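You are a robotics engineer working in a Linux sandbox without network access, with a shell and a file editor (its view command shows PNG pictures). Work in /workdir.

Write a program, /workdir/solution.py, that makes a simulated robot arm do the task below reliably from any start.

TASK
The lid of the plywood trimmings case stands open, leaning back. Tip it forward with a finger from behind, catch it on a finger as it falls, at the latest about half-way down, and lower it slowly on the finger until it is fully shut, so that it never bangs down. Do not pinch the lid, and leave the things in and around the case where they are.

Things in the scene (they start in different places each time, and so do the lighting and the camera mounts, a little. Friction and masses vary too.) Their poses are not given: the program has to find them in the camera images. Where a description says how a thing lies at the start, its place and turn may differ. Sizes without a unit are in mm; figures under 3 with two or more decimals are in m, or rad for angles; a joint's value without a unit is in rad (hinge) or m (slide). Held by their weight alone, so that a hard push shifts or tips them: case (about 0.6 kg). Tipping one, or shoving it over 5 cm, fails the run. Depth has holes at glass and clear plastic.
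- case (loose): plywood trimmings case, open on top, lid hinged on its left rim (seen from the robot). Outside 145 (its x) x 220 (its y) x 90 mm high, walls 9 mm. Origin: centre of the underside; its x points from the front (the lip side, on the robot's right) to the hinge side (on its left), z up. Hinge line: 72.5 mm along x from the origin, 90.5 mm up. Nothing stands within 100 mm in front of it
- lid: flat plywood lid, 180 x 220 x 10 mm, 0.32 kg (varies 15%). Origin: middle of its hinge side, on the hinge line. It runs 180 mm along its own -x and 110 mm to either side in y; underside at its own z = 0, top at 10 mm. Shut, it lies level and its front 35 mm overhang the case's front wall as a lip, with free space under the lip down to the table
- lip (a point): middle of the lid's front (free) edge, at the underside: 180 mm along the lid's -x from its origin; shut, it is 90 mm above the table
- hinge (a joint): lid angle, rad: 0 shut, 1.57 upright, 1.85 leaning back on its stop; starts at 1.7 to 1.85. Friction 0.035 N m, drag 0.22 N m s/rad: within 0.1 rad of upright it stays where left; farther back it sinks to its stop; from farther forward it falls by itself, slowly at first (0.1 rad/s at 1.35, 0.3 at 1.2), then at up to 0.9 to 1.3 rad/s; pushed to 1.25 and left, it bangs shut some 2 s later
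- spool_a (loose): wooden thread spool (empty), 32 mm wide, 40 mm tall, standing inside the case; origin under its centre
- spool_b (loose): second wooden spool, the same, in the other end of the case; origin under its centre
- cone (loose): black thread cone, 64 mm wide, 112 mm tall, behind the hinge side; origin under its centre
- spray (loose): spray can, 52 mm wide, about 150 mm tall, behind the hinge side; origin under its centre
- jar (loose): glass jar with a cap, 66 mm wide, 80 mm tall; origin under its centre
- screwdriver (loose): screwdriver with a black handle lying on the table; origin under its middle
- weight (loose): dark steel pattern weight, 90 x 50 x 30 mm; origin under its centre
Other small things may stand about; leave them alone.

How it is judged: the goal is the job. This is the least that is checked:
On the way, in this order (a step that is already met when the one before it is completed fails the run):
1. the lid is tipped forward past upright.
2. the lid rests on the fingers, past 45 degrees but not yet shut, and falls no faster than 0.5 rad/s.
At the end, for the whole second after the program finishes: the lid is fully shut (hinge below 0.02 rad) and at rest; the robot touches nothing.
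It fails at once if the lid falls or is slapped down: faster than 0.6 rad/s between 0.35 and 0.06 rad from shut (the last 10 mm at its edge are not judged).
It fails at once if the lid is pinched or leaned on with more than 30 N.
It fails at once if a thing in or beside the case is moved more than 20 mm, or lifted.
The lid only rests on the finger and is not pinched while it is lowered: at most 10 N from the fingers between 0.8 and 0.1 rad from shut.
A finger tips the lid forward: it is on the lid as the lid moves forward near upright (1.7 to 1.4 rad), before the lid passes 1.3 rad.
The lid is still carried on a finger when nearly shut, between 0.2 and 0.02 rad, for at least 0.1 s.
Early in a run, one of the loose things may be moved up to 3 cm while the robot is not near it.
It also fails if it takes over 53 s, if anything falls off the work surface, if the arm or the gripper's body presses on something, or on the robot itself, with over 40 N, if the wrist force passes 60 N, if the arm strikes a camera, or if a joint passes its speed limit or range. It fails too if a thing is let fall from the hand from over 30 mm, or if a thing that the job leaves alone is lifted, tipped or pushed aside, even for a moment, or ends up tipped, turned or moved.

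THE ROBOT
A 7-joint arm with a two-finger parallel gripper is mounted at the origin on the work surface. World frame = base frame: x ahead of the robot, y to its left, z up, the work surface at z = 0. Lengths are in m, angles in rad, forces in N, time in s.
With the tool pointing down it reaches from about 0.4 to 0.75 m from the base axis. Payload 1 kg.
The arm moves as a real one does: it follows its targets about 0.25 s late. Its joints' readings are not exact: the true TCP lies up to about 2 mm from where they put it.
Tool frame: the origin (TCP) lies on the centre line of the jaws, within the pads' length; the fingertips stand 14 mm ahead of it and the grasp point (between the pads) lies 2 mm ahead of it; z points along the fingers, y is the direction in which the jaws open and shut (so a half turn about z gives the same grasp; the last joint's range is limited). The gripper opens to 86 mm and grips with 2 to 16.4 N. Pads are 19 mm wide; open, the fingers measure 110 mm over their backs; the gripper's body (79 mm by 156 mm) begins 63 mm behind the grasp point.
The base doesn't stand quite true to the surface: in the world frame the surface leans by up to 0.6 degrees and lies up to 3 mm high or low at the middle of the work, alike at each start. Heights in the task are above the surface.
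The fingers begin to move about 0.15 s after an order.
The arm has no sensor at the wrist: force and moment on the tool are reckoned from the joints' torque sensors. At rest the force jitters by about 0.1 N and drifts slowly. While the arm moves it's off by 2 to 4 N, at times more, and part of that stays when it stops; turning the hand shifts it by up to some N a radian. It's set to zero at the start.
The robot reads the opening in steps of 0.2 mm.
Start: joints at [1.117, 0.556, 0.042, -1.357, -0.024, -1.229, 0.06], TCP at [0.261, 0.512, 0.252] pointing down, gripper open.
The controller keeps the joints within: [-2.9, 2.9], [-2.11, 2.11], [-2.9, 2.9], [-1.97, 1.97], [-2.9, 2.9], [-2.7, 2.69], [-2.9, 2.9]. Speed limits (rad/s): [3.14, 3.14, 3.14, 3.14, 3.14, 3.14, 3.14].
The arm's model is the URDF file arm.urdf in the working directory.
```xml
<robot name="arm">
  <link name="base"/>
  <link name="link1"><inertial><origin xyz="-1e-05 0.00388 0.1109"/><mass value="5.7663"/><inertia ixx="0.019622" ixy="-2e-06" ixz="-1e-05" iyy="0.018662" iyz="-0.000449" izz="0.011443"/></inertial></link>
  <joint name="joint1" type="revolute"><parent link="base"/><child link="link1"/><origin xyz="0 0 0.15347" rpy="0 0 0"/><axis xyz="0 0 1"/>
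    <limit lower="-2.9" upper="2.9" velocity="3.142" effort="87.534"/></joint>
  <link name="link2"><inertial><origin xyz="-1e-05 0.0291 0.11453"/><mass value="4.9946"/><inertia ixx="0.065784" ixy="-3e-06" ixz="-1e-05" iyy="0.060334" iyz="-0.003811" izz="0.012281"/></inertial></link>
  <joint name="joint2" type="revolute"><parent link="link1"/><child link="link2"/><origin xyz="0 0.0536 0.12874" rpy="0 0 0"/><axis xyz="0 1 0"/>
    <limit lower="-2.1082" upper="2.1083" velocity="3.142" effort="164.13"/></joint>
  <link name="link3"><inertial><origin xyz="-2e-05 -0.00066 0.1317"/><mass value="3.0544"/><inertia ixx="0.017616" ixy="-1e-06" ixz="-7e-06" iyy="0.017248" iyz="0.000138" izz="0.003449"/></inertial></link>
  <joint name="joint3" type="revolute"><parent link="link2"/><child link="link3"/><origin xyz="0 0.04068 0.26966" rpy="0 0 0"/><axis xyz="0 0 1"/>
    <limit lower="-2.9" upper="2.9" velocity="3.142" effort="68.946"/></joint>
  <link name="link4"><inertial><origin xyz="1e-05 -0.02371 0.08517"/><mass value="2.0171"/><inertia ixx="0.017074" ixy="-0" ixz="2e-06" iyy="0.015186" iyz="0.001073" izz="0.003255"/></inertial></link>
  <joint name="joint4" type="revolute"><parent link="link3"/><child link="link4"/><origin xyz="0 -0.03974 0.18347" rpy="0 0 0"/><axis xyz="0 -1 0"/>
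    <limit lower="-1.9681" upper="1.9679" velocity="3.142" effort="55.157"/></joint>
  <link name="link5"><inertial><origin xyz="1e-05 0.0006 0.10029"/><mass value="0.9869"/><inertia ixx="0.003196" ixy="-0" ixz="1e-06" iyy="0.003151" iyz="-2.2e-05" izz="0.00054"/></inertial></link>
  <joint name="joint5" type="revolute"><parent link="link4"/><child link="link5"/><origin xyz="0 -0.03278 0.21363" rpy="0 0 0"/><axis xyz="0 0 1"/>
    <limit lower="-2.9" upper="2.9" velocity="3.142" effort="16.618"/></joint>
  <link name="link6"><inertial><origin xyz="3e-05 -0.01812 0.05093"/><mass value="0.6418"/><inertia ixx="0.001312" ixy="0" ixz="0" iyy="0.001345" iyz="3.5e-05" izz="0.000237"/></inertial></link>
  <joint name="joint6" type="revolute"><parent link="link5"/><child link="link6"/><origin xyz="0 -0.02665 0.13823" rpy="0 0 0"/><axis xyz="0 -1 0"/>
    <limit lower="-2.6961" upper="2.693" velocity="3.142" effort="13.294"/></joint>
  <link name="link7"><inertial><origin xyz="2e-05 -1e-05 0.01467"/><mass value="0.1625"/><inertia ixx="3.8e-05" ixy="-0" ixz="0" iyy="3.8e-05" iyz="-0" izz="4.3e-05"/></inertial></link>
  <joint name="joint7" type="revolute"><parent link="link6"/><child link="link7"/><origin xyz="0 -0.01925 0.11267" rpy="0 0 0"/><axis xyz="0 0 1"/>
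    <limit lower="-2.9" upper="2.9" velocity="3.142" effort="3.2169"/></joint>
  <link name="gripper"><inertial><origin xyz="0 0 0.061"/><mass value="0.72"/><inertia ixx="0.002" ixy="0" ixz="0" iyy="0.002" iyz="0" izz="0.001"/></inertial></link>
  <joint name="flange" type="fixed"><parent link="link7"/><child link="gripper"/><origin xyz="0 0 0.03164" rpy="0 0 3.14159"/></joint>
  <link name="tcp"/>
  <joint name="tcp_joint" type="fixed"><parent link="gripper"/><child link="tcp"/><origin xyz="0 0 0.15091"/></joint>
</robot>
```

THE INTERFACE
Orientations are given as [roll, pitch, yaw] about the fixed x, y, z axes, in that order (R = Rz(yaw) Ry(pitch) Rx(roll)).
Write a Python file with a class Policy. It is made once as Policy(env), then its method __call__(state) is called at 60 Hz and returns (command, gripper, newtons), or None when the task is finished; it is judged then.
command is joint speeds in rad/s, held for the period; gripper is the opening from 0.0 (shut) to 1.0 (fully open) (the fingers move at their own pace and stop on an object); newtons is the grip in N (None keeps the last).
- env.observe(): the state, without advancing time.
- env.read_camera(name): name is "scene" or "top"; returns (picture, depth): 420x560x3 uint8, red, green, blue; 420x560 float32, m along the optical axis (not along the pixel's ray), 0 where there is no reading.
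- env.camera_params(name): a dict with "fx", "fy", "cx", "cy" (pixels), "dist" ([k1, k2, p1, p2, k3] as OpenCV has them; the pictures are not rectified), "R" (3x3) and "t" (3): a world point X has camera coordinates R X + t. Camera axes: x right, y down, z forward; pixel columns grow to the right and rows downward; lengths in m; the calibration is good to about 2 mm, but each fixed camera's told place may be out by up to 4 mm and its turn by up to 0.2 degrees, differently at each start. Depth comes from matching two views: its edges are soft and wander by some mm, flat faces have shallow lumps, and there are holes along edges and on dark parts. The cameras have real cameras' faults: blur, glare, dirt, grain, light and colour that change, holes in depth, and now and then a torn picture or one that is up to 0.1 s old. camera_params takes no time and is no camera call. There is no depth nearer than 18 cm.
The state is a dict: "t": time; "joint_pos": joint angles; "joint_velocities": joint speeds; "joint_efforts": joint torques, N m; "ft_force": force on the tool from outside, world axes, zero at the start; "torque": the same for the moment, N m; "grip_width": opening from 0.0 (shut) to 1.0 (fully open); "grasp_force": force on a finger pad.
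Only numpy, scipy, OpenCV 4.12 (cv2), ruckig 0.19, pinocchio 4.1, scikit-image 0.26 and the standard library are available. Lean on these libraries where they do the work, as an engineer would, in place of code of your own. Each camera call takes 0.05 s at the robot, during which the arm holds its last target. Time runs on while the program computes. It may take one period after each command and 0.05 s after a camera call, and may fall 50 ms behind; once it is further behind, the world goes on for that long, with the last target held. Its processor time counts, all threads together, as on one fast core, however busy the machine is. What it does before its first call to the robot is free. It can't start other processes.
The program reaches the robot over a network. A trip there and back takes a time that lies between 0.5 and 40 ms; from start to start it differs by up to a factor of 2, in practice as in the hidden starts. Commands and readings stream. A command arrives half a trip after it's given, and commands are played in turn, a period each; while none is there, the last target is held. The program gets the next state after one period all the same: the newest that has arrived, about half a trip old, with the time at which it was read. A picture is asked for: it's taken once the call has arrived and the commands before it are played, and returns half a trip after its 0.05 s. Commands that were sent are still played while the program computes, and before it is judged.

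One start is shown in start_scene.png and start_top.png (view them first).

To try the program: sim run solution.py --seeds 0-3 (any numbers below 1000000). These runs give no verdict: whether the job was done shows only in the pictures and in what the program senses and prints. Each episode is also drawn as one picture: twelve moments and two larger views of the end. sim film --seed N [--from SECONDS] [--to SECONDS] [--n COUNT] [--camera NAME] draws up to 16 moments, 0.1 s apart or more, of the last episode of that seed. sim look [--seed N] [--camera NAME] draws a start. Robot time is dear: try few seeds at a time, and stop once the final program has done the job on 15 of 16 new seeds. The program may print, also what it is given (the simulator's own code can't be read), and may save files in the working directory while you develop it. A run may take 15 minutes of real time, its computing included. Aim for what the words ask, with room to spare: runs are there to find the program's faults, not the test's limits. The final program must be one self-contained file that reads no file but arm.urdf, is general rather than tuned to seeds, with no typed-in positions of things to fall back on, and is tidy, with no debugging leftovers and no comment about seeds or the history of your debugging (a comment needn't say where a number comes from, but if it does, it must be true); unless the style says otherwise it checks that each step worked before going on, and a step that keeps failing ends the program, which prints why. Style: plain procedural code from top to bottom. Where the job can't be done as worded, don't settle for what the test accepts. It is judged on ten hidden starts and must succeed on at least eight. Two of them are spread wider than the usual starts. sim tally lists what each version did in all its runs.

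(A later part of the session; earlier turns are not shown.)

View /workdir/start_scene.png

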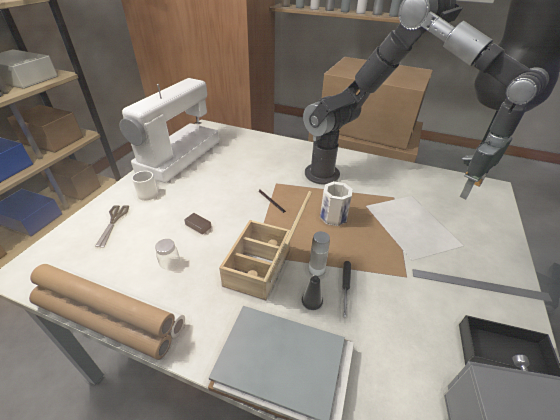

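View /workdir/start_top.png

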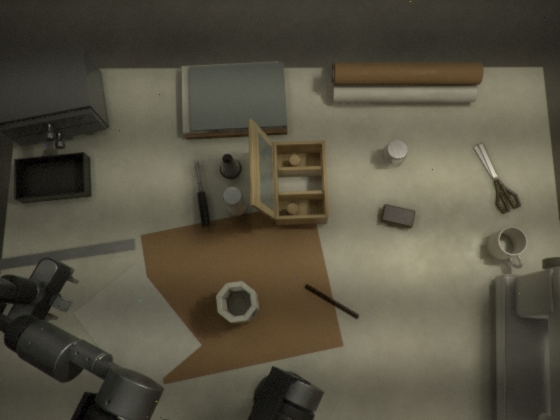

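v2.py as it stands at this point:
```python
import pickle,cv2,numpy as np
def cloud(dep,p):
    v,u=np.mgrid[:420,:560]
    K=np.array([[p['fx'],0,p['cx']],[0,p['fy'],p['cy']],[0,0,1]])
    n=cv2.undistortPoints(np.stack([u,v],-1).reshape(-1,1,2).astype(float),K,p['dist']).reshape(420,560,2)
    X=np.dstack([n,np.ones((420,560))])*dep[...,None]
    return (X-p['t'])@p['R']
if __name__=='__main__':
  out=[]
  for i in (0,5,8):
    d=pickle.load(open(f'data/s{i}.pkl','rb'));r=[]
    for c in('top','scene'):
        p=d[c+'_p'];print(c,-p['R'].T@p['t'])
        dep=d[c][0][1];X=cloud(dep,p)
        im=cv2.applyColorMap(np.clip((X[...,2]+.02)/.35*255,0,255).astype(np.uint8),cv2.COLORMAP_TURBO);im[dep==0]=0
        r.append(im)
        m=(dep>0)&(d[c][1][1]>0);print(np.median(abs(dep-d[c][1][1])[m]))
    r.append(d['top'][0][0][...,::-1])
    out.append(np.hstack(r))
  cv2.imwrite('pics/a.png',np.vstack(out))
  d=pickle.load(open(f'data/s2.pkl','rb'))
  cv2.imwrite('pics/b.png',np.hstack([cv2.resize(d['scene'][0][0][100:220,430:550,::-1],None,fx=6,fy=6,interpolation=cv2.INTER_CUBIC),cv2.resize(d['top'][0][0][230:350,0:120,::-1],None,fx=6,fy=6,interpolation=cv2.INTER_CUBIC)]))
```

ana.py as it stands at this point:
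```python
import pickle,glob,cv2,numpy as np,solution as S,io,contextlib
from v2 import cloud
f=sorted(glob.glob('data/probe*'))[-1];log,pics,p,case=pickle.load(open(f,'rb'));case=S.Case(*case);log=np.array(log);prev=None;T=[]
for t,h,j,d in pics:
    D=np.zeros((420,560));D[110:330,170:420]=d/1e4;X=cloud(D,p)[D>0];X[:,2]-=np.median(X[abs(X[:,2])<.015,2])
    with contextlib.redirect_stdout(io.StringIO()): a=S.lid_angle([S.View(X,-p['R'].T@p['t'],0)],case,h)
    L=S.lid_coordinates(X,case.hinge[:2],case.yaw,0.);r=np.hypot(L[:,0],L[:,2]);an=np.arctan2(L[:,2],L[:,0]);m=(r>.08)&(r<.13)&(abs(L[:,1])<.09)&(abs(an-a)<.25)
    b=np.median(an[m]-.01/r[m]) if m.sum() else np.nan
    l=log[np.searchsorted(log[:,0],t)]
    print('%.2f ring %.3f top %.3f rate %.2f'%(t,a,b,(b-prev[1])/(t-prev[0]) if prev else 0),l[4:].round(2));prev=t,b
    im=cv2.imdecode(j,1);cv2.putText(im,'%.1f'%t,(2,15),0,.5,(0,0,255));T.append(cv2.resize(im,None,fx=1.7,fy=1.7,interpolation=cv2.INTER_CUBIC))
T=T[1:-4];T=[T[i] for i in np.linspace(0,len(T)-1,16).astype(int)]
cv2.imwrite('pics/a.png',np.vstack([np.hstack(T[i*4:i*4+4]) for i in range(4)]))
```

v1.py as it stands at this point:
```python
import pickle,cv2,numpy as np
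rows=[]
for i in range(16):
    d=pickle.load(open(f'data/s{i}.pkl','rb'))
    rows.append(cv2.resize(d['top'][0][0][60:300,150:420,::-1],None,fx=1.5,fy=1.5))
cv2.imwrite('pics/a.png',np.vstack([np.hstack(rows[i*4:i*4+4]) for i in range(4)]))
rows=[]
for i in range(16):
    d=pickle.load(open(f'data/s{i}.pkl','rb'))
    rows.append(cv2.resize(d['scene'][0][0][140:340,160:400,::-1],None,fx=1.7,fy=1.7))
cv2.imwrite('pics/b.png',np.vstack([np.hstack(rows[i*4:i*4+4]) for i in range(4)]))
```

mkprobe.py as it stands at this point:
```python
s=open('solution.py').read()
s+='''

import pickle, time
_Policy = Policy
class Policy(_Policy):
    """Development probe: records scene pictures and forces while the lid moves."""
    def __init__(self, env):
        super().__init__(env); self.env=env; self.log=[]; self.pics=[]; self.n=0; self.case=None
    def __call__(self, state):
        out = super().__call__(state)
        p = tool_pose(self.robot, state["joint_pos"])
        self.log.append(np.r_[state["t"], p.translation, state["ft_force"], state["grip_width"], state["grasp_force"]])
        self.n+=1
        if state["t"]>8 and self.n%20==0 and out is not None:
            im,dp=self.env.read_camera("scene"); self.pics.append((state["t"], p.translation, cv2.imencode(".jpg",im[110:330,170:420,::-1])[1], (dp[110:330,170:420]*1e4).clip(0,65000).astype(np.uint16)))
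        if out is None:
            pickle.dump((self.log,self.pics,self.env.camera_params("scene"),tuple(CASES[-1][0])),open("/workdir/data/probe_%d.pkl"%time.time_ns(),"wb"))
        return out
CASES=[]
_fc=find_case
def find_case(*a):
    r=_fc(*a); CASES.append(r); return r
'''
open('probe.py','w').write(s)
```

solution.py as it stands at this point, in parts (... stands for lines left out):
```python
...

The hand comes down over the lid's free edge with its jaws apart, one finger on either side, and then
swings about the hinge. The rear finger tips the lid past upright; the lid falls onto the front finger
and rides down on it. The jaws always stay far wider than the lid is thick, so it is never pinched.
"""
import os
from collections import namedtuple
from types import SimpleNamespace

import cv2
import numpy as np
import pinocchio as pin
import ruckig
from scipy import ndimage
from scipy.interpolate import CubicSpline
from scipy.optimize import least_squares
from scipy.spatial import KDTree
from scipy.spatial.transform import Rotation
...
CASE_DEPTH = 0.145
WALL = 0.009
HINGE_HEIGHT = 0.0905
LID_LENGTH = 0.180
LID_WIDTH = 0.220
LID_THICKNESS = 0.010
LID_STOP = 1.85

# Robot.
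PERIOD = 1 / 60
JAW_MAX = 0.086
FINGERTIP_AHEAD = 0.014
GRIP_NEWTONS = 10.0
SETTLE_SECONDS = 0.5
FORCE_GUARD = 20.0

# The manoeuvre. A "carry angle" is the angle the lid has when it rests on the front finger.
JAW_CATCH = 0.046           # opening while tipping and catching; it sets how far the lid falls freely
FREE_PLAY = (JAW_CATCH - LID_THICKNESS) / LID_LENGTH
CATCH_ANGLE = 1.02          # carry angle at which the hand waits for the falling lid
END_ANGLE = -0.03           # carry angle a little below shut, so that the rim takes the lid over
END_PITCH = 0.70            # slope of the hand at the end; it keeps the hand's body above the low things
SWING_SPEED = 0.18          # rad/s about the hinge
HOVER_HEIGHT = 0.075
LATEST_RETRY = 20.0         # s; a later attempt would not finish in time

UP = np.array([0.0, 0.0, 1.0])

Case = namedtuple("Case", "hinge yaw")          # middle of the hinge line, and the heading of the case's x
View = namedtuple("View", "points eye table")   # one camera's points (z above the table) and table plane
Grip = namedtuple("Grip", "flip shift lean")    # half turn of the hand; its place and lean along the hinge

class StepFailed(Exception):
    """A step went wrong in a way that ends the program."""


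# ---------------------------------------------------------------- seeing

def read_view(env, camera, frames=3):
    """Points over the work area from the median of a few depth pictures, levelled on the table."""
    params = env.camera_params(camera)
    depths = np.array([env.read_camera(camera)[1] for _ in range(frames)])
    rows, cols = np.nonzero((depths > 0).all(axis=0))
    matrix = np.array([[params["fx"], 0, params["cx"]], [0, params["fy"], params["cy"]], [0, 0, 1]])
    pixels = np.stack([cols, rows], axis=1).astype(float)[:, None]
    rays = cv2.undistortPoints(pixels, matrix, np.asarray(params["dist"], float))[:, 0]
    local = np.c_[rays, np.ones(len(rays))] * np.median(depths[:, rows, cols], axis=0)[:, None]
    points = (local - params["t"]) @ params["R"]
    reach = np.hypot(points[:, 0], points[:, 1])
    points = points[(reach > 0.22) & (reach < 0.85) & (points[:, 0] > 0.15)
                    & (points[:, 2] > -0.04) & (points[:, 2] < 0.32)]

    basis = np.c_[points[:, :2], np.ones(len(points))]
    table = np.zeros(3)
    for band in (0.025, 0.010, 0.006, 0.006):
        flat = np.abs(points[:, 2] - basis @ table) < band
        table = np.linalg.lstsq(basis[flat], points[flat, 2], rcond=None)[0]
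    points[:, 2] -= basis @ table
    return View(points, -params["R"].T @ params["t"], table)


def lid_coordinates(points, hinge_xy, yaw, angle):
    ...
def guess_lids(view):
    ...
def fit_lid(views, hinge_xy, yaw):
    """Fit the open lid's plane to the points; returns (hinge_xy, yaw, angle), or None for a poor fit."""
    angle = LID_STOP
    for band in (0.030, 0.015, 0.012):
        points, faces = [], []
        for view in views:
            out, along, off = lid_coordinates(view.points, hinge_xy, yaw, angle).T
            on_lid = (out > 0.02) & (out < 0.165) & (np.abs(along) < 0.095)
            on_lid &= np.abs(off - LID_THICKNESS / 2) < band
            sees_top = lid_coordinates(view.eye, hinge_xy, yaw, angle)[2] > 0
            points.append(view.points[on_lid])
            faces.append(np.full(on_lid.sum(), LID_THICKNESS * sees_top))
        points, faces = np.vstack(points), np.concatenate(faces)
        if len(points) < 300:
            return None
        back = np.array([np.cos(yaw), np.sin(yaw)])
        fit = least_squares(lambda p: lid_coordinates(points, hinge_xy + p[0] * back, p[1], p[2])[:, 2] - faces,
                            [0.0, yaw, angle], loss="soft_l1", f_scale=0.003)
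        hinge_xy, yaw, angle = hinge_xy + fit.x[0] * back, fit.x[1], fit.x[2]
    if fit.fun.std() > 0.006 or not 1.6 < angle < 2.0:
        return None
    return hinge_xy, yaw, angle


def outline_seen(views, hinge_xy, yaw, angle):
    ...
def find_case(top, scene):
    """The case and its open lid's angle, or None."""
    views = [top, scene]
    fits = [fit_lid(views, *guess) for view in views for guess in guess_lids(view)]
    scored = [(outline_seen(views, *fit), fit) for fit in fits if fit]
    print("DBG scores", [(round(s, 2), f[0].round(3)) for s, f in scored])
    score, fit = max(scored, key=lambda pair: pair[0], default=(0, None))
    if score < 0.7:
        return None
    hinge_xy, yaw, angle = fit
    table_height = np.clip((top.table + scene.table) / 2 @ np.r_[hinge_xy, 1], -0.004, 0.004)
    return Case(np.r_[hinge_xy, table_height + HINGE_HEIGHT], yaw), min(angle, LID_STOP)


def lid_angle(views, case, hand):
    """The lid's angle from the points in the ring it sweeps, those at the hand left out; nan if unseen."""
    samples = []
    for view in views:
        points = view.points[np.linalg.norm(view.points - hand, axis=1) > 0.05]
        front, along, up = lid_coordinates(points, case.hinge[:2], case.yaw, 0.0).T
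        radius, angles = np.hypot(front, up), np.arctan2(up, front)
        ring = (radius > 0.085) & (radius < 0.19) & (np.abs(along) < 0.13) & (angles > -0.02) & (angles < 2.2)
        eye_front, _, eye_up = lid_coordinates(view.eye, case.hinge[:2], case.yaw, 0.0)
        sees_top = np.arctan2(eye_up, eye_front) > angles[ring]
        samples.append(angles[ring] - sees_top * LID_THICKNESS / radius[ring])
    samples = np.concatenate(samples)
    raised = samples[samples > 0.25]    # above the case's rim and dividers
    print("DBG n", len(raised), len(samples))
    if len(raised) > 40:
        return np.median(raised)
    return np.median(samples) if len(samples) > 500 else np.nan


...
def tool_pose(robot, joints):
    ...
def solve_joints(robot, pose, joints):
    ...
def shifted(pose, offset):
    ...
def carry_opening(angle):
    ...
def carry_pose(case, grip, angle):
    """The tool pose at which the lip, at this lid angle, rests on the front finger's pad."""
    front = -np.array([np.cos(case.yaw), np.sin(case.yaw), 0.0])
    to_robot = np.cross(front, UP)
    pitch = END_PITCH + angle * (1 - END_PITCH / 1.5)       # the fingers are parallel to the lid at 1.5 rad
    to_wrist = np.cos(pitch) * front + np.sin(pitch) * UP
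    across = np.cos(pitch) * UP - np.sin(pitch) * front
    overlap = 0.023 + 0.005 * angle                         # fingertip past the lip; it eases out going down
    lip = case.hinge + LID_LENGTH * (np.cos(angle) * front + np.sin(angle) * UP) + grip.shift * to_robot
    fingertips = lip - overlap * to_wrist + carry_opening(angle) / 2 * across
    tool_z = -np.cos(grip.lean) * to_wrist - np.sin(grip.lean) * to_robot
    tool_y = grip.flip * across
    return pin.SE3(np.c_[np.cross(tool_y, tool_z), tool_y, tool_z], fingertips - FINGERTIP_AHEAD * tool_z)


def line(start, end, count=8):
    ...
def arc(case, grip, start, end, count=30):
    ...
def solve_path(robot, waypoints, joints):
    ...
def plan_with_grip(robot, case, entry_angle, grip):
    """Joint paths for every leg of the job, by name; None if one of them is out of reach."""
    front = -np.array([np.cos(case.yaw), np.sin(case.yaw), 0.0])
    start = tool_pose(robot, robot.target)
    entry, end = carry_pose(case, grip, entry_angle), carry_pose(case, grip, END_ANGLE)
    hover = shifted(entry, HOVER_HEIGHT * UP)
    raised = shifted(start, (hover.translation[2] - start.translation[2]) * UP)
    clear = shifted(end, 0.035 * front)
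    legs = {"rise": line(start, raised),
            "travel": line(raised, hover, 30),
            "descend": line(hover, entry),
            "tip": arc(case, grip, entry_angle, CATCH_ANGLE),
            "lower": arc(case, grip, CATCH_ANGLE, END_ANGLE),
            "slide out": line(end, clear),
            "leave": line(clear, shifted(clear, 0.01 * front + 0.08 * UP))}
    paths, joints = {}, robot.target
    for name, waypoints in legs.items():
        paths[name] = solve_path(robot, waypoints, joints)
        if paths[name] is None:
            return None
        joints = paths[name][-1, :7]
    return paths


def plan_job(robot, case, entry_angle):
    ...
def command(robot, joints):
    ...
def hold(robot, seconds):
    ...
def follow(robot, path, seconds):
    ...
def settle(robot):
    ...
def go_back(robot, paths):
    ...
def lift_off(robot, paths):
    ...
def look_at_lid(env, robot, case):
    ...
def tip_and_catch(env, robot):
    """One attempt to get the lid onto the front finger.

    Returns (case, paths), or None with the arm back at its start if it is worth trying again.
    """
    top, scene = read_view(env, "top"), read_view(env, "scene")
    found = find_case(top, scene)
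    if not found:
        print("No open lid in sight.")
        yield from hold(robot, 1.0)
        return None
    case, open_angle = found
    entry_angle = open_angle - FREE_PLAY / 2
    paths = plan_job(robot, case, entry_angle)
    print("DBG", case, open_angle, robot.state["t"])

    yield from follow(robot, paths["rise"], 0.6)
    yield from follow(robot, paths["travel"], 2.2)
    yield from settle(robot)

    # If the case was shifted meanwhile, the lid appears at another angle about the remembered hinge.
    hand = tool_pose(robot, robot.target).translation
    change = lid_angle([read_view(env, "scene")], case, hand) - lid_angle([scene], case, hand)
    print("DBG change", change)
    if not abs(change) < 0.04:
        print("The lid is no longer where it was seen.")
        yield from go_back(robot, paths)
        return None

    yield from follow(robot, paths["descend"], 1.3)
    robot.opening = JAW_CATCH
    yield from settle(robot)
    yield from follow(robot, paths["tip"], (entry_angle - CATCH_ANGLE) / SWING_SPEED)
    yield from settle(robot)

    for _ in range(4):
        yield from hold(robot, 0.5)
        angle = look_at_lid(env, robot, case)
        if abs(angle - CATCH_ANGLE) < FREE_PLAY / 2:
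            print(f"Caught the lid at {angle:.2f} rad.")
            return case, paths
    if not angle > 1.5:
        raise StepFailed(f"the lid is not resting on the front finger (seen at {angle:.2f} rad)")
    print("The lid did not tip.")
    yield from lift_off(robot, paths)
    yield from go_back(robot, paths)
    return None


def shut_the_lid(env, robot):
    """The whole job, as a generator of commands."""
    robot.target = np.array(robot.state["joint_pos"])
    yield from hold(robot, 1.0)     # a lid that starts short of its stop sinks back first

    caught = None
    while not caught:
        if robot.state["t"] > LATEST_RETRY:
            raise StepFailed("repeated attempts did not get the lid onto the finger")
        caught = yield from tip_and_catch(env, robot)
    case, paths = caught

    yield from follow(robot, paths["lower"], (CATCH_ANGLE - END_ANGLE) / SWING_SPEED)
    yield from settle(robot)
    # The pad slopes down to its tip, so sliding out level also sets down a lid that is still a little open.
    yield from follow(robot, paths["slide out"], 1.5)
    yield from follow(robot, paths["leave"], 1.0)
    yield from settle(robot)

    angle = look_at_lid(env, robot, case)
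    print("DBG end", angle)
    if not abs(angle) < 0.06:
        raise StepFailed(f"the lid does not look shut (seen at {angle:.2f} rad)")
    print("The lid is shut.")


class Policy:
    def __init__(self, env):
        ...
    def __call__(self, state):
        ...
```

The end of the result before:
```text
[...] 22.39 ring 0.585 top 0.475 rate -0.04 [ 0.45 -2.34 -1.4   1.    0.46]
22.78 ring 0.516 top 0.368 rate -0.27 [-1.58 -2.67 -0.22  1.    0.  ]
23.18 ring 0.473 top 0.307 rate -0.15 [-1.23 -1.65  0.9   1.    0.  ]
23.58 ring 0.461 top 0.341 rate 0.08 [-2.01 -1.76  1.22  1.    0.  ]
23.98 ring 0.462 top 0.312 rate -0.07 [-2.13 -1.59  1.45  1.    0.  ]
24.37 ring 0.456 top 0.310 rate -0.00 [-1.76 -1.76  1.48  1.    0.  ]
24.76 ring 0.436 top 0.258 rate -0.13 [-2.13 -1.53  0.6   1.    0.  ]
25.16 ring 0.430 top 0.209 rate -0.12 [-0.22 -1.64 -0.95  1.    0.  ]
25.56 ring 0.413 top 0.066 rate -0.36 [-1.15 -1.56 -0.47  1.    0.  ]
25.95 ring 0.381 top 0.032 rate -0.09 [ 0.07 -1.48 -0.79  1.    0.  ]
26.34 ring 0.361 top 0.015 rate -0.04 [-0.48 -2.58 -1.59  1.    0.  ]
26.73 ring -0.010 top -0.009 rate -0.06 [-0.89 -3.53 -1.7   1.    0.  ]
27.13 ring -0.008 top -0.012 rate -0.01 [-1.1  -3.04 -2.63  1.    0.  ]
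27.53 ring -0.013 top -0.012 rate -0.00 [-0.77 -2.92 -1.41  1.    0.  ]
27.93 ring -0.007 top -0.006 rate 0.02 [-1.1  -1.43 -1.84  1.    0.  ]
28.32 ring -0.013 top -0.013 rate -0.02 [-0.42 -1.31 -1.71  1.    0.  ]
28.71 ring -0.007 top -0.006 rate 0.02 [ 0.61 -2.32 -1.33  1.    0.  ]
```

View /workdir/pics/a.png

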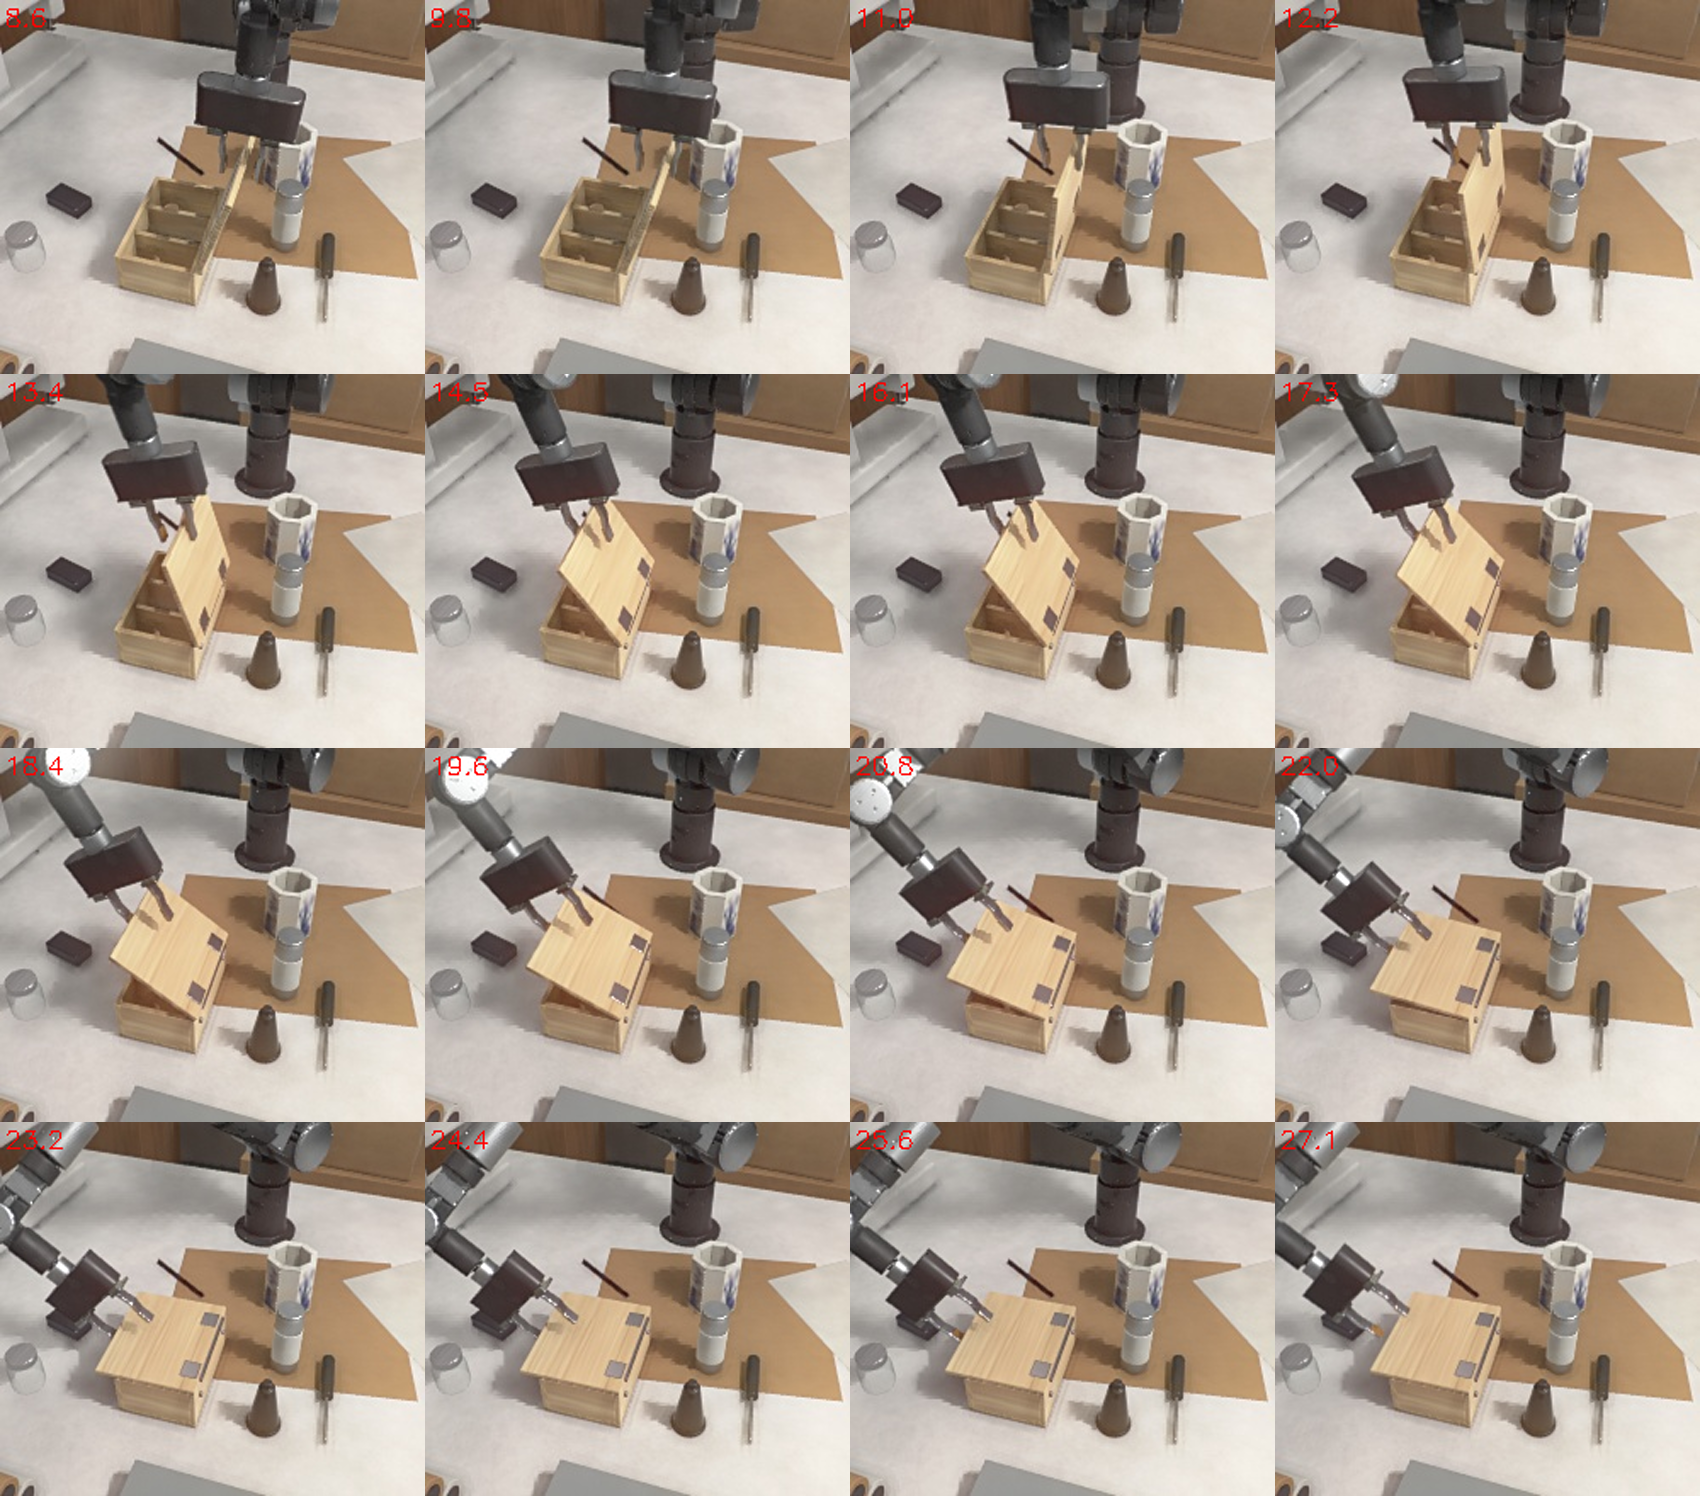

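```bash
cd /workdir; python - <<'E'
import re
s=open('solution.py').read()
s=''.join(l for l in s.splitlines(True) if 'DBG' not in l)
s=s.replace('''def read_view(env, camera, frames=3):
    """Points over the work area from the median of a few depth pictures, levelled on the table."""''','''def read_view(env, camera):
    """Points over the work area from the median of three depth pictures, levelled on the table."""''')
s=s.replace('''    depths = np.array([env.read_camera(camera)[1] for _ in range(frames)])
    rows, cols = np.nonzero((depths > 0).all(axis=0))
''','''    near, middle, far = np.sort([env.read_camera(camera)[1] for _ in range(3)], axis=0)
    depth = np.where(near > 0, middle, (middle + far) / 2)
    rows, cols = np.nonzero(middle > 0)
''').replace("np.median(depths[:, rows, cols], axis=0)[:, None]","depth[rows, cols][:, None]")
s=s.replace("hand, axis=1) > 0.05]","hand, axis=1) > 0.07]").replace("0.01 * front + 0.08 * UP","0.02 * front + 0.10 * UP").replace("LATEST_RETRY = 20.0","LATEST_RETRY = 24.0")
s=s.replace("FORCE_GUARD = 20.0\n","FORCE_GUARD = 20.0\nPAD_LOADED = 0.1            # N; above this the lid is on a pad\n")
s=s.replace('''def shut_the_lid(''','''def lower_lid(robot, path):
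    """Carry the lid down; returns the carry angle at which its weight was last felt on the finger."""
    last_loaded = path[0, :7]
    for step in chain(follow(robot, path, (CATCH_ANGLE - END_ANGLE) / SWING_SPEED), settle(robot)):
        if robot.state["grasp_force"] > PAD_LOADED:
            last_loaded = robot.state["joint_pos"]
        yield step
    heights = [tool_pose(robot, row[:7]).translation[2] for row in path[::-1]]
    return np.interp(tool_pose(robot, last_loaded).translation[2], heights,
                     np.linspace(END_ANGLE, CATCH_ANGLE, len(path)))


def shut_the_lid(''')
s=s.replace('''    yield from follow(robot, paths["lower"], (CATCH_ANGLE - END_ANGLE) / SWING_SPEED)
    yield from settle(robot)
''','''    release_angle = yield from lower_lid(robot, paths["lower"])
''')
s=s.replace('''    print("The lid is shut.")''','''    if release_angle > 0.1:
        raise StepFailed(f"the lid is shut, but was last felt on the finger at {release_angle:.2f} rad")
    print(f"The lid is shut (seen at {angle:.3f} rad); the finger carried it down to {release_angle:.3f} rad.")''')
s=s.replace("from types import","from itertools import chain\nfrom types import")
s=s.replace('''    entry_angle = open_angle - FREE_PLAY / 2
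''','''    print(f"Hinge at {case.hinge.round(3)} m, heading {case.yaw:.2f} rad; lid open at {open_angle:.2f} rad.")
    entry_angle = open_angle - FREE_PLAY / 2
''')
open('solution.py','w').write(s)
open('fault_a.py','w').write(s+'''
_fc=find_case;N=[0]
def find_case(*a):
    c,ang=_fc(*a);N[0]+=1
    if N[0]==1: c=c._replace(hinge=c.hinge+[0,0,0.05])   # fingers pass over the lid
    return c,ang
''')
open('fault_b.py','w').write(s+'''
_rv=read_view;N=[0]
def read_view(env,cam):
    v=_rv(env,cam);N[0]+=1
    if N[0]<=2: v.points[:,1]+=0.02      # as if the case had stood elsewhere at the first look
    elif N[0]>3: v.points[:,1]-=0.008    # and then a calibration error on top
    return v
''')
E
sim run fault_a.py --seeds 3; sim run fault_b.py --seeds 4
```

```text
seed 3: ran (26.11 s, 0.07 s of it while the program computed)
  peaks (forces smoothed over 0.04 s; joint_speed as a share of its limit): {'wrist_N': 0.77, 'joint_speed': 0.16}
  printed:
    Hinge at [0.461 0.048 0.139] m, heading 1.93 rad; lid open at 1.85 rad.
    The lid did not tip.
    Stopped: repeated attempts did not get the lid onto the finger.
seed 3 drawn, picture: /workdir/pics/film_20_3.png
1 run
seed 4: ran (36.85 s, 0.17 s of it while the program computed)
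  peaks (forces smoothed over 0.04 s; joint_speed as a share of its limit): {'wrist_N': 1.31, 'joint_speed': 0.15}
  printed:
    Hinge at [0.582 0.009 0.09 ] m, heading 1.37 rad; lid open at 1.85 rad.
    The lid is no longer where it was seen.
    Hinge at [ 0.581 -0.019  0.09 ] m, heading 1.38 rad; lid open at 1.85 rad.
    Caught the lid at 0.96 rad.
    The lid is shut (seen at -0.002 rad); the finger carried it down to 0.078 rad.
seed 4 drawn, picture: /workdir/pics/film_21_4.png
1 run
```

```bash
cd /workdir; python - <<'E'
s=open('solution.py').read()
a=s.index('''    if not angle > 1.5:''');b=s.index('def lower_lid')
s=s[:a]+'''        if angle > 1.5:
            print("The lid did not tip.")
            yield from lift_off(robot, paths)
            yield from go_back(robot, paths)
            return None
    raise StepFailed(f"the lid is not resting on the front finger (seen at {angle:.2f} rad)")


'''+s[b:]
open('solution.py','w').write(s)
f=open('fault_a.py').read();open('fault_a.py','w').write(s+f[f.index('\n_fc=find_case'):])
E
sim run fault_a.py --seeds 3; sim run solution.py --seeds 100-107
```

```text
seed 3: ran (48.67 s, 0.19 s of it while the program computed)
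  peaks (forces smoothed over 0.04 s; joint_speed as a share of its limit): {'wrist_N': 1.56, 'joint_speed': 0.16}
  printed:
    Hinge at [0.461 0.048 0.139] m, heading 1.93 rad; lid open at 1.85 rad.
    The lid did not tip.
    Hinge at [0.455 0.046 0.09 ] m, heading 1.93 rad; lid open at 1.85 rad.
    Caught the lid at 0.99 rad.
    The lid is shut (seen at -0.008 rad); the finger carried it down to 0.034 rad.
seed 3 drawn, picture: /workdir/pics/film_22_3.png
1 run
seed 100: ran (27.4 s, 0.07 s of it while the program computed)
  peaks (forces smoothed over 0.04 s; joint_speed as a share of its limit): {'wrist_N': 1.38, 'joint_speed': 0.11}
  printed:
    Hinge at [0.547 0.092 0.089] m, heading 1.35 rad; lid open at 1.85 rad.
    Caught the lid at 1.02 rad.
    The lid is shut (seen at -0.002 rad); the finger carried it down to 0.069 rad.
seed 101: ran (27.44 s, 0.12 s of it while the program computed)
  peaks (forces smoothed over 0.04 s; joint_speed as a share of its limit): {'wrist_N': 1.47, 'joint_speed': 0.15}
  printed:
    Hinge at [ 0.503 -0.043  0.093] m, heading 1.64 rad; lid open at 1.85 rad.
    Caught the lid at 1.02 rad.
    The lid is shut (seen at 0.001 rad); the finger carried it down to 0.002 rad.
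seed 102: ran (27.39 s, 0.12 s of it while the program computed)
  peaks (forces smoothed over 0.04 s; joint_speed as a share of its limit): {'wrist_N': 2.21, 'joint_speed': 0.12}
  printed:
    Hinge at [0.582 0.117 0.088] m, heading 1.25 rad; lid open at 1.85 rad.
    Caught the lid at 0.98 rad.
    The lid is shut (seen at 0.005 rad); the finger carried it down to 0.024 rad.
seed 103: ran (27.42 s, 0.15 s of it while the program computed)
  peaks (forces smoothed over 0.04 s; joint_speed as a share of its limit): {'wrist_N': 1.88, 'joint_speed': 0.11}
  printed:
    Hinge at [0.455 0.044 0.088] m, heading 1.68 rad; lid open at 1.85 rad.
    Caught the lid at 0.97 rad.
    The lid is shut (seen at -0.005 rad); the finger carried it down to 0.011 rad.
seed 104: ran (27.45 s, 0.14 s of it while the program computed)
  peaks (forces smoothed over 0.04 s; joint_speed as a share of its limit): {'wrist_N': 1.74, 'joint_speed': 0.15}
  printed:
    Hinge at [0.613 0.101 0.089] m, heading 1.34 rad; lid open at 1.84 rad.
    Caught the lid at 1.00 rad.
    The lid is shut (seen at -0.008 rad); the finger carried it down to 0.024 rad.
seed 105: ran (27.37 s, 0.19 s of it while the program computed)
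  peaks (forces smoothed over 0.04 s; joint_speed as a share of its limit): {'wrist_N': 1.57, 'joint_speed': 0.09}
  printed:
    Hinge at [0.552 0.216 0.091] m, heading 1.43 rad; lid open at 1.82 rad.
    Caught the lid at 0.96 rad.
    The lid is shut (seen at -0.003 rad); the finger carried it down to -0.007 rad.
seed 106: ran (27.51 s, 0.17 s of it while the program computed)
  peaks (forces smoothed over 0.04 s; joint_speed as a share of its limit): {'wrist_N': 1.34, 'joint_speed': 0.15}
  printed:
    Hinge at [ 0.549 -0.044  0.094] m, heading 1.74 rad; lid open at 1.85 rad.
    Caught the lid at 0.97 rad.
    The lid is shut (seen at -0.005 rad); the finger carried it down to 0.027 rad.
seed 107: ran (27.41 s, 0.1 s of it while the program computed)
  peaks (forces smoothed over 0.04 s; joint_speed as a share of its limit): {'wrist_N': 1.22, 'joint_speed': 0.1}
  printed:
    Hinge at [0.498 0.087 0.086] m, heading 1.55 rad; lid open at 1.85 rad.
    Caught the lid at 1.00 rad.
    The lid is shut (seen at 0.003 rad); the finger carried it down to 0.069 rad.
seed 100 drawn, picture: /workdir/pics/film_30_100.png
seed 101 drawn, picture: /workdir/pics/film_30_101.png
seed 102 drawn, picture: /workdir/pics/film_30_102.png
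seed 103 drawn, picture: /workdir/pics/film_30_103.png
seed 104 drawn, picture: /workdir/pics/film_30_104.png
seed 105 drawn, picture: /workdir/pics/film_30_105.png
seed 106 drawn, picture: /workdir/pics/film_30_106.png
seed 107 drawn, picture: /workdir/pics/film_30_107.png
8 run
```

```bash
cd /workdir; sed -i 's/if state\["t"\]>8 and self.n%20==0/if 1090<self.n<1330 and self.n%8==0/' mkprobe.py; python mkprobe.py
cat > ana2.py <<'E'
import pickle,glob,cv2,numpy as np,solution as S
from v2 import cloud
rows=[]
for f in sorted(glob.glob('data/probe*'))[-2:]:
  log,pics,p,case=pickle.load(open(f,'rb'));case=S.Case(*case);log=np.array(log);prev=None;T=[];print(case)
  for t,h,j,d in pics:
    D=np.zeros((420,560));D[110:330,170:420]=d/1e4;X=cloud(D,p)[D>0];X[:,2]-=np.median(X[abs(X[:,2])<.015,2])
    L=S.lid_coordinates(X,case.hinge[:2],case.yaw,0.);m=(L[:,0]>.03)&(L[:,0]<.15)&(abs(L[:,1])<.09)&(abs(L[:,1])>.03)&(L[:,2]>-.01)&(L[:,2]<.02+L[:,0]*.4)
    b=np.arctan(np.polyfit(L[m,0],L[m,2],1)[0])
    i=np.searchsorted(log[:,0],t);l=log[i]
    print('%.2f ang %.3f tcpz %.4f'%(t,b,l[3]),log[i:i+8,8].round(2))
    im=cv2.imdecode(j,1);C=p['R']@h+p['t'];uv=C[:2]/C[2]*p['fx']+[p['cx']-170,p['cy']-110]
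    im=cv2.resize(cv2.getRectSubPix(im,(80,90),(uv[0],uv[1]+10)),None,fx=4,fy=4,interpolation=cv2.INTER_CUBIC);cv2.putText(im,'%.1f'%t,(2,15),0,.5,(0,0,255));T.append(im)
  rows.append(np.hstack([T[i] for i in (2,8,12,16,24)]))
cv2.imwrite('pics/a.png',np.vstack(rows))
E
sim run probe.py --seeds 100 | grep -i "lid";sim run probe.py --seeds 107 | grep -i "lid"; python ana2.py
```

View /workdir/pics/a.png

```text
    Hinge at [0.547 0.092 0.089] m, heading 1.35 rad; lid open at 1.85 rad.
    Caught the lid at 1.02 rad.
    The lid is shut (seen at -0.002 rad); the finger carried it down to 0.070 rad.
    Hinge at [0.498 0.087 0.086] m, heading 1.55 rad; lid open at 1.85 rad.
    Caught the lid at 1.00 rad.
    The lid is shut (seen at 0.002 rad); the finger carried it down to 0.068 rad.
Case(hinge=array([0.54723562, 0.09168899, 0.0887472 ]), yaw=np.float64(1.347143610024211))
19.23 ang 0.214 tcpz 0.1594 [0.37 0.36 0.36 0.37 0.39 0.39 0.4  0.41]
19.43 ang 0.182 tcpz 0.1546 [0.44 0.42 0.38 0.38 0.39 0.4  0.41 0.45]
19.63 ang 0.168 tcpz 0.1508 [0.46 0.42 0.38 0.38 0.39 0.4  0.41 0.42]
19.82 ang 0.143 tcpz 0.1472 [0.44 0.4  0.38 0.38 0.39 0.4  0.41 0.42]
20.02 ang 0.116 tcpz 0.1435 [0.42 0.41 0.38 0.38 0.39 0.4  0.41 0.42]
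20.21 ang 0.103 tcpz 0.1398 [0.43 0.42 0.39 0.38 0.39 0.4  0.41 0.41]
20.40 ang 0.077 tcpz 0.1361 [0.43 0.4  0.39 0.39 0.4  0.41 0.42 0.43]
20.60 ang 0.054 tcpz 0.1322 [0.45 0.42 0.39 0.39 0.4  0.41 0.43 0.44]
20.80 ang 0.025 tcpz 0.1284 [0.46 0.42 0.04 0.   0.   0.   0.   0.  ]
21.00 ang -0.003 tcpz 0.1250 [0. 0. 0. 0. 0. 0. 0. 0.]
21.19 ang 0.012 tcpz 0.1209 [0. 0. 0. 0. 0. 0. 0. 0.]
21.38 ang 0.013 tcpz 0.1170 [0. 0. 0. 0. 0. 0. 0. 0.]
21.57 ang 0.000 tcpz 0.1138 [0. 0. 0. 0. 0. 0. 0. 0.]
21.77 ang -0.000 tcpz 0.1120 [0. 0. 0. 0. 0. 0. 0. 0.]
21.97 ang 0.013 tcpz 0.1111 [0. 0. 0. 0. 0. 0. 0. 0.]
22.17 ang 0.010 tcpz 0.1109 [0. 0. 0. 0. 0. 0. 0. 0.]
22.37 ang 0.008 tcpz 0.1108 [0. 0. 0. 0. 0. 0. 0. 0.]
22.56 ang 0.017 tcpz 0.1108 [0. 0. 0. 0. 0. 0. 0. 0.]
22.75 ang 0.014 tcpz 0.1108 [0. 0. 0. 0. 0. 0. 0. 0.]
22.94 ang -0.005 tcpz 0.1108 [0. 0. 0. 0. 0. 0. 0. 0.]
23.13 ang 0.022 tcpz 0.1109 [0. 0. 0. 0. 0. 0. 0. 0.]
23.33 ang 0.011 tcpz 0.1110 [0. 0. 0. 0. 0. 0. 0. 0.]
23.53 ang -0.002 tcpz 0.1113 [0. 0. 0. 0. 0. 0. 0. 0.]
23.73 ang 0.009 tcpz 0.1111 [0. 0. 0. 0. 0. 0. 0. 0.]
23.93 ang 0.012 tcpz 0.1111 [0. 0. 0. 0. 0. 0. 0. 0.]
24.12 ang 0.017 tcpz 0.1110 [0. 0. 0. 0. 0. 0. 0. 0.]
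24.31 ang 0.022 tcpz 0.1109 [0. 0. 0. 0. 0. 0. 0. 0.]
24.50 ang 0.012 tcpz 0.1108 [0. 0. 0. 0. 0. 0. 0. 0.]
24.70 ang 0.017 tcpz 0.1108 [0. 0. 0. 0. 0. 0. 0. 0.]
24.90 ang 0.007 tcpz 0.1108 [0. 0. 0. 0. 0. 0. 0. 0.]
Case(hinge=array([0.49788288, 0.08690555, 0.0865    ]), yaw=np.float64(1.5476641164334284))
19.27 ang 0.223 tcpz 0.1572 [0.33 0.33 0.33 0.34 0.34 0.35 0.36 0.37]
19.47 ang 0.181 tcpz 0.1525 [0.38 0.38 0.35 0.35 0.35 0.36 0.37 0.38]
19.66 ang 0.184 tcpz 0.1487 [0.39 0.35 0.35 0.35 0.36 0.37 0.38 0.39]
19.86 ang 0.144 tcpz 0.1449 [0.39 0.36 0.35 0.35 0.36 0.37 0.38 0.38]
20.06 ang 0.117 tcpz 0.1412 [0.39 0.38 0.36 0.35 0.36 0.37 0.38 0.37]
20.25 ang 0.101 tcpz 0.1376 [0.39 0.37 0.36 0.35 0.36 0.37 0.38 0.38]
20.44 ang 0.100 tcpz 0.1339 [0.38 0.37 0.36 0.35 0.36 0.37 0.38 0.38]
20.63 ang 0.045 tcpz 0.1301 [0.38 0.36 0.35 0.35 0.36 0.37 0.38 0.39]
20.83 ang 0.045 tcpz 0.1263 [0.39 0.37 0.36 0.01 0.   0.   0.   0.  ]
21.03 ang 0.033 tcpz 0.1229 [0. 0. 0. 0. 0. 0. 0. 0.]
21.23 ang 0.017 tcpz 0.1188 [0. 0. 0. 0. 0. 0. 0. 0.]
21.43 ang 0.018 tcpz 0.1151 [0. 0. 0. 0. 0. 0. 0. 0.]
21.62 ang 0.013 tcpz 0.1120 [0. 0. 0. 0. 0. 0. 0. 0.]
21.81 ang 0.034 tcpz 0.1099 [0. 0. 0. 0. 0. 0. 0. 0.]
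22.01 ang 0.025 tcpz 0.1090 [0. 0. 0. 0. 0. 0. 0. 0.]
22.21 ang 0.011 tcpz 0.1087 [0. 0. 0. 0. 0. 0. 0. 0.]
22.40 ang 0.020 tcpz 0.1086 [0. 0. 0. 0. 0. 0. 0. 0.]
22.59 ang 0.025 tcpz 0.1086 [0. 0. 0. 0. 0. 0. 0. 0.]
22.78 ang 0.007 tcpz 0.1086 [0. 0. 0. 0. 0. 0. 0. 0.]
22.98 ang 0.007 tcpz 0.1086 [0. 0. 0. 0. 0. 0. 0. 0.]
23.18 ang 0.016 tcpz 0.1086 [0. 0. 0. 0. 0. 0. 0. 0.]
23.38 ang 0.002 tcpz 0.1088 [0. 0. 0. 0. 0. 0. 0. 0.]
23.57 ang 0.019 tcpz 0.1090 [0. 0. 0. 0. 0. 0. 0. 0.]
23.77 ang 0.021 tcpz 0.1087 [0. 0. 0. 0. 0. 0. 0. 0.]
23.96 ang 0.010 tcpz 0.1087 [0. 0. 0. 0. 0. 0. 0. 0.]
24.16 ang 0.016 tcpz 0.1087 [0. 0. 0. 0. 0. 0. 0. 0.]
24.36 ang 0.009 tcpz 0.1087 [0. 0. 0. 0. 0. 0. 0. 0.]
24.55 ang 0.016 tcpz 0.1087 [0. 0. 0. 0. 0. 0. 0. 0.]
24.74 ang 0.006 tcpz 0.1087 [0. 0. 0. 0. 0. 0. 0. 0.]
24.93 ang 0.005 tcpz 0.1086 [0. 0. 0. 0. 0. 0. 0. 0.]
```

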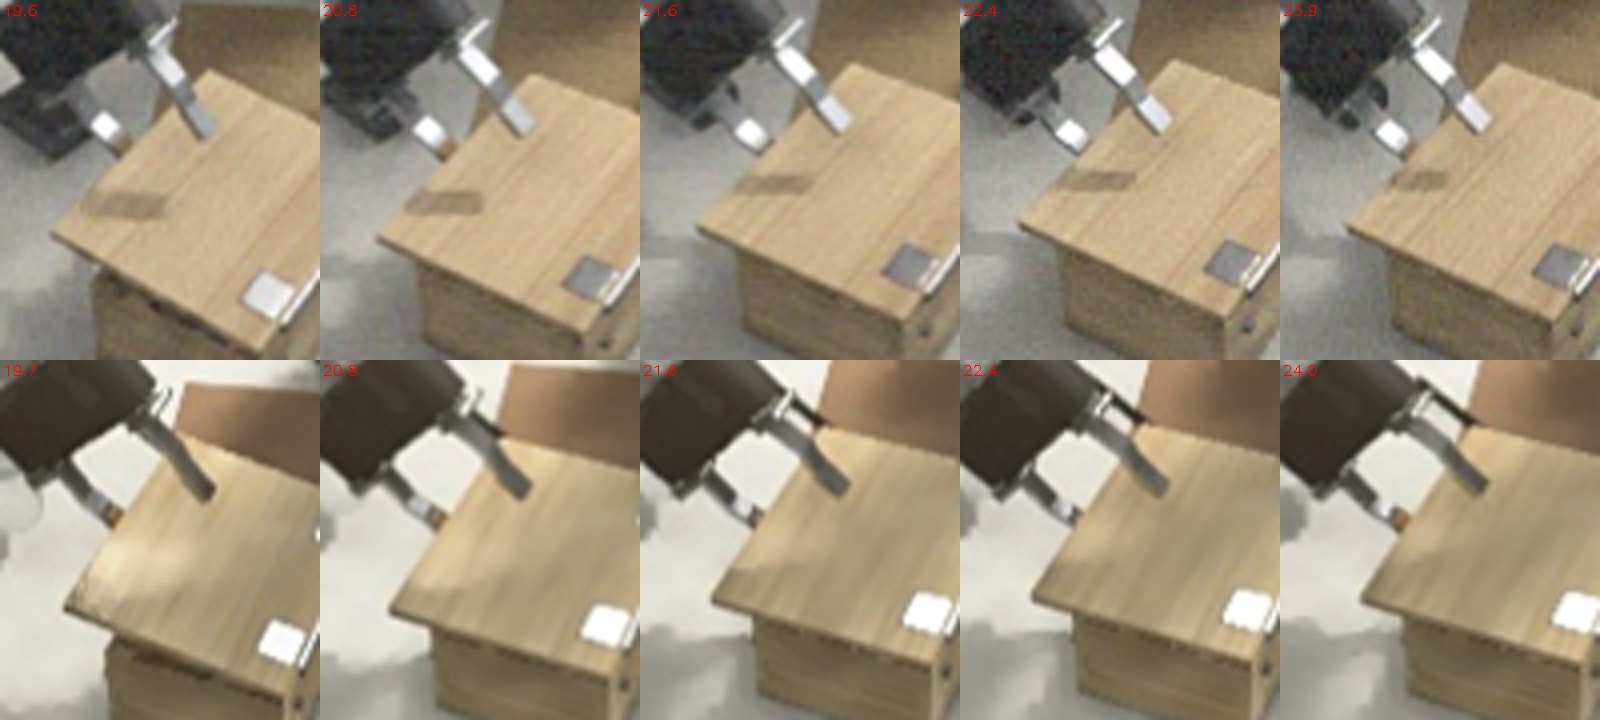

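```bash
cd /workdir; python - <<'E'
s=open('solution.py').read()
s=s.replace('''[0.0, yaw, angle], loss="soft_l1", f_scale=0.003)''','''[0.0, yaw, angle], bounds=(-np.inf, [np.inf, np.inf, LID_STOP]),
                            loss="soft_l1", f_scale=0.003)''').replace("not 1.6 < angle < 2.0","angle < 1.6").replace("min(angle, LID_STOP)","angle")
s=s.replace("overlap = 0.023 + 0.005 * angle ","overlap = 0.025 + 0.004 * angle ")
s=s.replace('''        raise StepFailed(f"the lid is shut, but was last felt on the finger at {release_angle:.2f} rad")
    print(f"The lid is shut (seen at {angle:.3f} rad); the finger carried it down to {release_angle:.3f} rad.")''','''        raise StepFailed(f"the lid is shut, but left the finger early, at a carry angle of {release_angle:.2f} rad")
    print(f"The lid is shut (seen at {angle:.3f} rad); it left the finger at a carry angle of {release_angle:.3f} rad.")''')
open('solution.py','w').write(s)
E
python off.py | cut -c1-42; sim run solution.py --seeds 200-207 | grep -v -e printed: -e drawn
```

```text
0 [0.43  0.168 0.089] 1.86 [2.038 1.9   1.
1 [0.52  0.174 0.095] 1.922 [2.053 1.921 1
2 [0.459 0.049 0.09 ] 1.919 [2.061 1.933 1
3 [0.546 0.035 0.09 ] 1.629 [2.054 1.945 1
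4 [0.528 0.087 0.091] 1.618 [2.041 1.921 1
5 [ 0.586 -0.009  0.091] 1.368 [2.035 1.91
6 [ 0.533 -0.024  0.089] 1.728 [2.043 1.93
7 [0.553 0.027 0.092] 1.463 [2.093 1.968 1
8 [0.401 0.26  0.091] 2.19 [2.062 1.928 1.
9 [0.511 0.121 0.091] 1.67 [2.049 1.924 1.
10 [ 0.463 -0.012  0.091] 1.759 [2.061 1.9
11 [ 0.583 -0.02   0.089] 1.485 [2.086 1.9
12 [0.445 0.225 0.088] 1.85 [2.05  1.917 1
13 [0.563 0.12  0.095] 1.757 [2.049 1.92  
14 [0.479 0.096 0.087] 2.059 [2.046 1.914 
15 [0.569 0.015 0.089] 1.289 [2.02  1.899 
[[ 0.006 -0.727  0.153]
 [ 0.351 -0.608  0.311]]
0 [ 0.59  -0.38   0.307  1.122]
seed 200: ran (27.34 s, 0.07 s of it while the program computed)
  peaks (forces smoothed over 0.04 s; joint_speed as a share of its limit): {'wrist_N': 1.83, 'joint_speed': 0.12}
    Hinge at [0.559 0.04  0.094] m, heading 1.56 rad; lid open at 1.85 rad.
    Caught the lid at 1.01 rad.
    The lid is shut (seen at -0.007 rad); it left the finger at a carry angle of 0.006 rad.
seed 201: ran (27.42 s, 0.12 s of it while the program computed)
  peaks (forces smoothed over 0.04 s; joint_speed as a share of its limit): {'wrist_N': 1.52, 'joint_speed': 0.11}
    Hinge at [0.516 0.054 0.089] m, heading 1.79 rad; lid open at 1.85 rad.
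    Caught the lid at 1.00 rad.
    The lid is shut (seen at -0.003 rad); it left the finger at a carry angle of 0.022 rad.
seed 202: ran (27.42 s, 0.09 s of it while the program computed)
  peaks (forces smoothed over 0.04 s; joint_speed as a share of its limit): {'wrist_N': 1.49, 'joint_speed': 0.11}
    Hinge at [0.453 0.049 0.093] m, heading 1.35 rad; lid open at 1.85 rad.
    Caught the lid at 1.01 rad.
    The lid is shut (seen at -0.004 rad); it left the finger at a carry angle of 0.008 rad.
seed 203: ran (27.37 s, 0.1 s of it while the program computed)
  peaks (forces smoothed over 0.04 s; joint_speed as a share of its limit): {'wrist_N': 2.0, 'joint_speed': 0.11}
    Hinge at [0.542 0.083 0.093] m, heading 1.33 rad; lid open at 1.85 rad.
    Caught the lid at 0.99 rad.
    The lid is shut (seen at -0.003 rad); it left the finger at a carry angle of -0.010 rad.
seed 204: ran (27.4 s, 0.12 s of it while the program computed)
  peaks (forces smoothed over 0.04 s; joint_speed as a share of its limit): {'wrist_N': 1.45, 'joint_speed': 0.1}
    Hinge at [0.581 0.144 0.091] m, heading 1.75 rad; lid open at 1.85 rad.
    Caught the lid at 1.00 rad.
    The lid is shut (seen at -0.004 rad); it left the finger at a carry angle of 0.027 rad.
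seed 205: ran (27.45 s, 0.12 s of it while the program computed)
  peaks (forces smoothed over 0.04 s; joint_speed as a share of its limit): {'wrist_N': 1.38, 'joint_speed': 0.1}
    Hinge at [0.508 0.093 0.092] m, heading 1.39 rad; lid open at 1.85 rad.
    Caught the lid at 1.00 rad.
    The lid is shut (seen at -0.001 rad); it left the finger at a carry angle of -0.006 rad.
seed 206: ran (27.44 s, 0.1 s of it while the program computed)
  peaks (forces smoothed over 0.04 s; joint_speed as a share of its limit): {'wrist_N': 1.48, 'joint_speed': 0.11}
    Hinge at [0.525 0.079 0.087] m, heading 1.85 rad; lid open at 1.85 rad.
    Caught the lid at 0.99 rad.
    The lid is shut (seen at -0.006 rad); it left the finger at a carry angle of 0.030 rad.
seed 207: ran (27.36 s, 0.07 s of it while the program computed)
  peaks (forces smoothed over 0.04 s; joint_speed as a share of its limit): {'wrist_N': 2.14, 'joint_speed': 0.14}
    Hinge at [0.593 0.017 0.092] m, heading 1.51 rad; lid open at 1.84 rad.
    Caught the lid at 1.01 rad.
    The lid is shut (seen at -0.002 rad); it left the finger at a carry angle of -0.002 rad.
8 run
```

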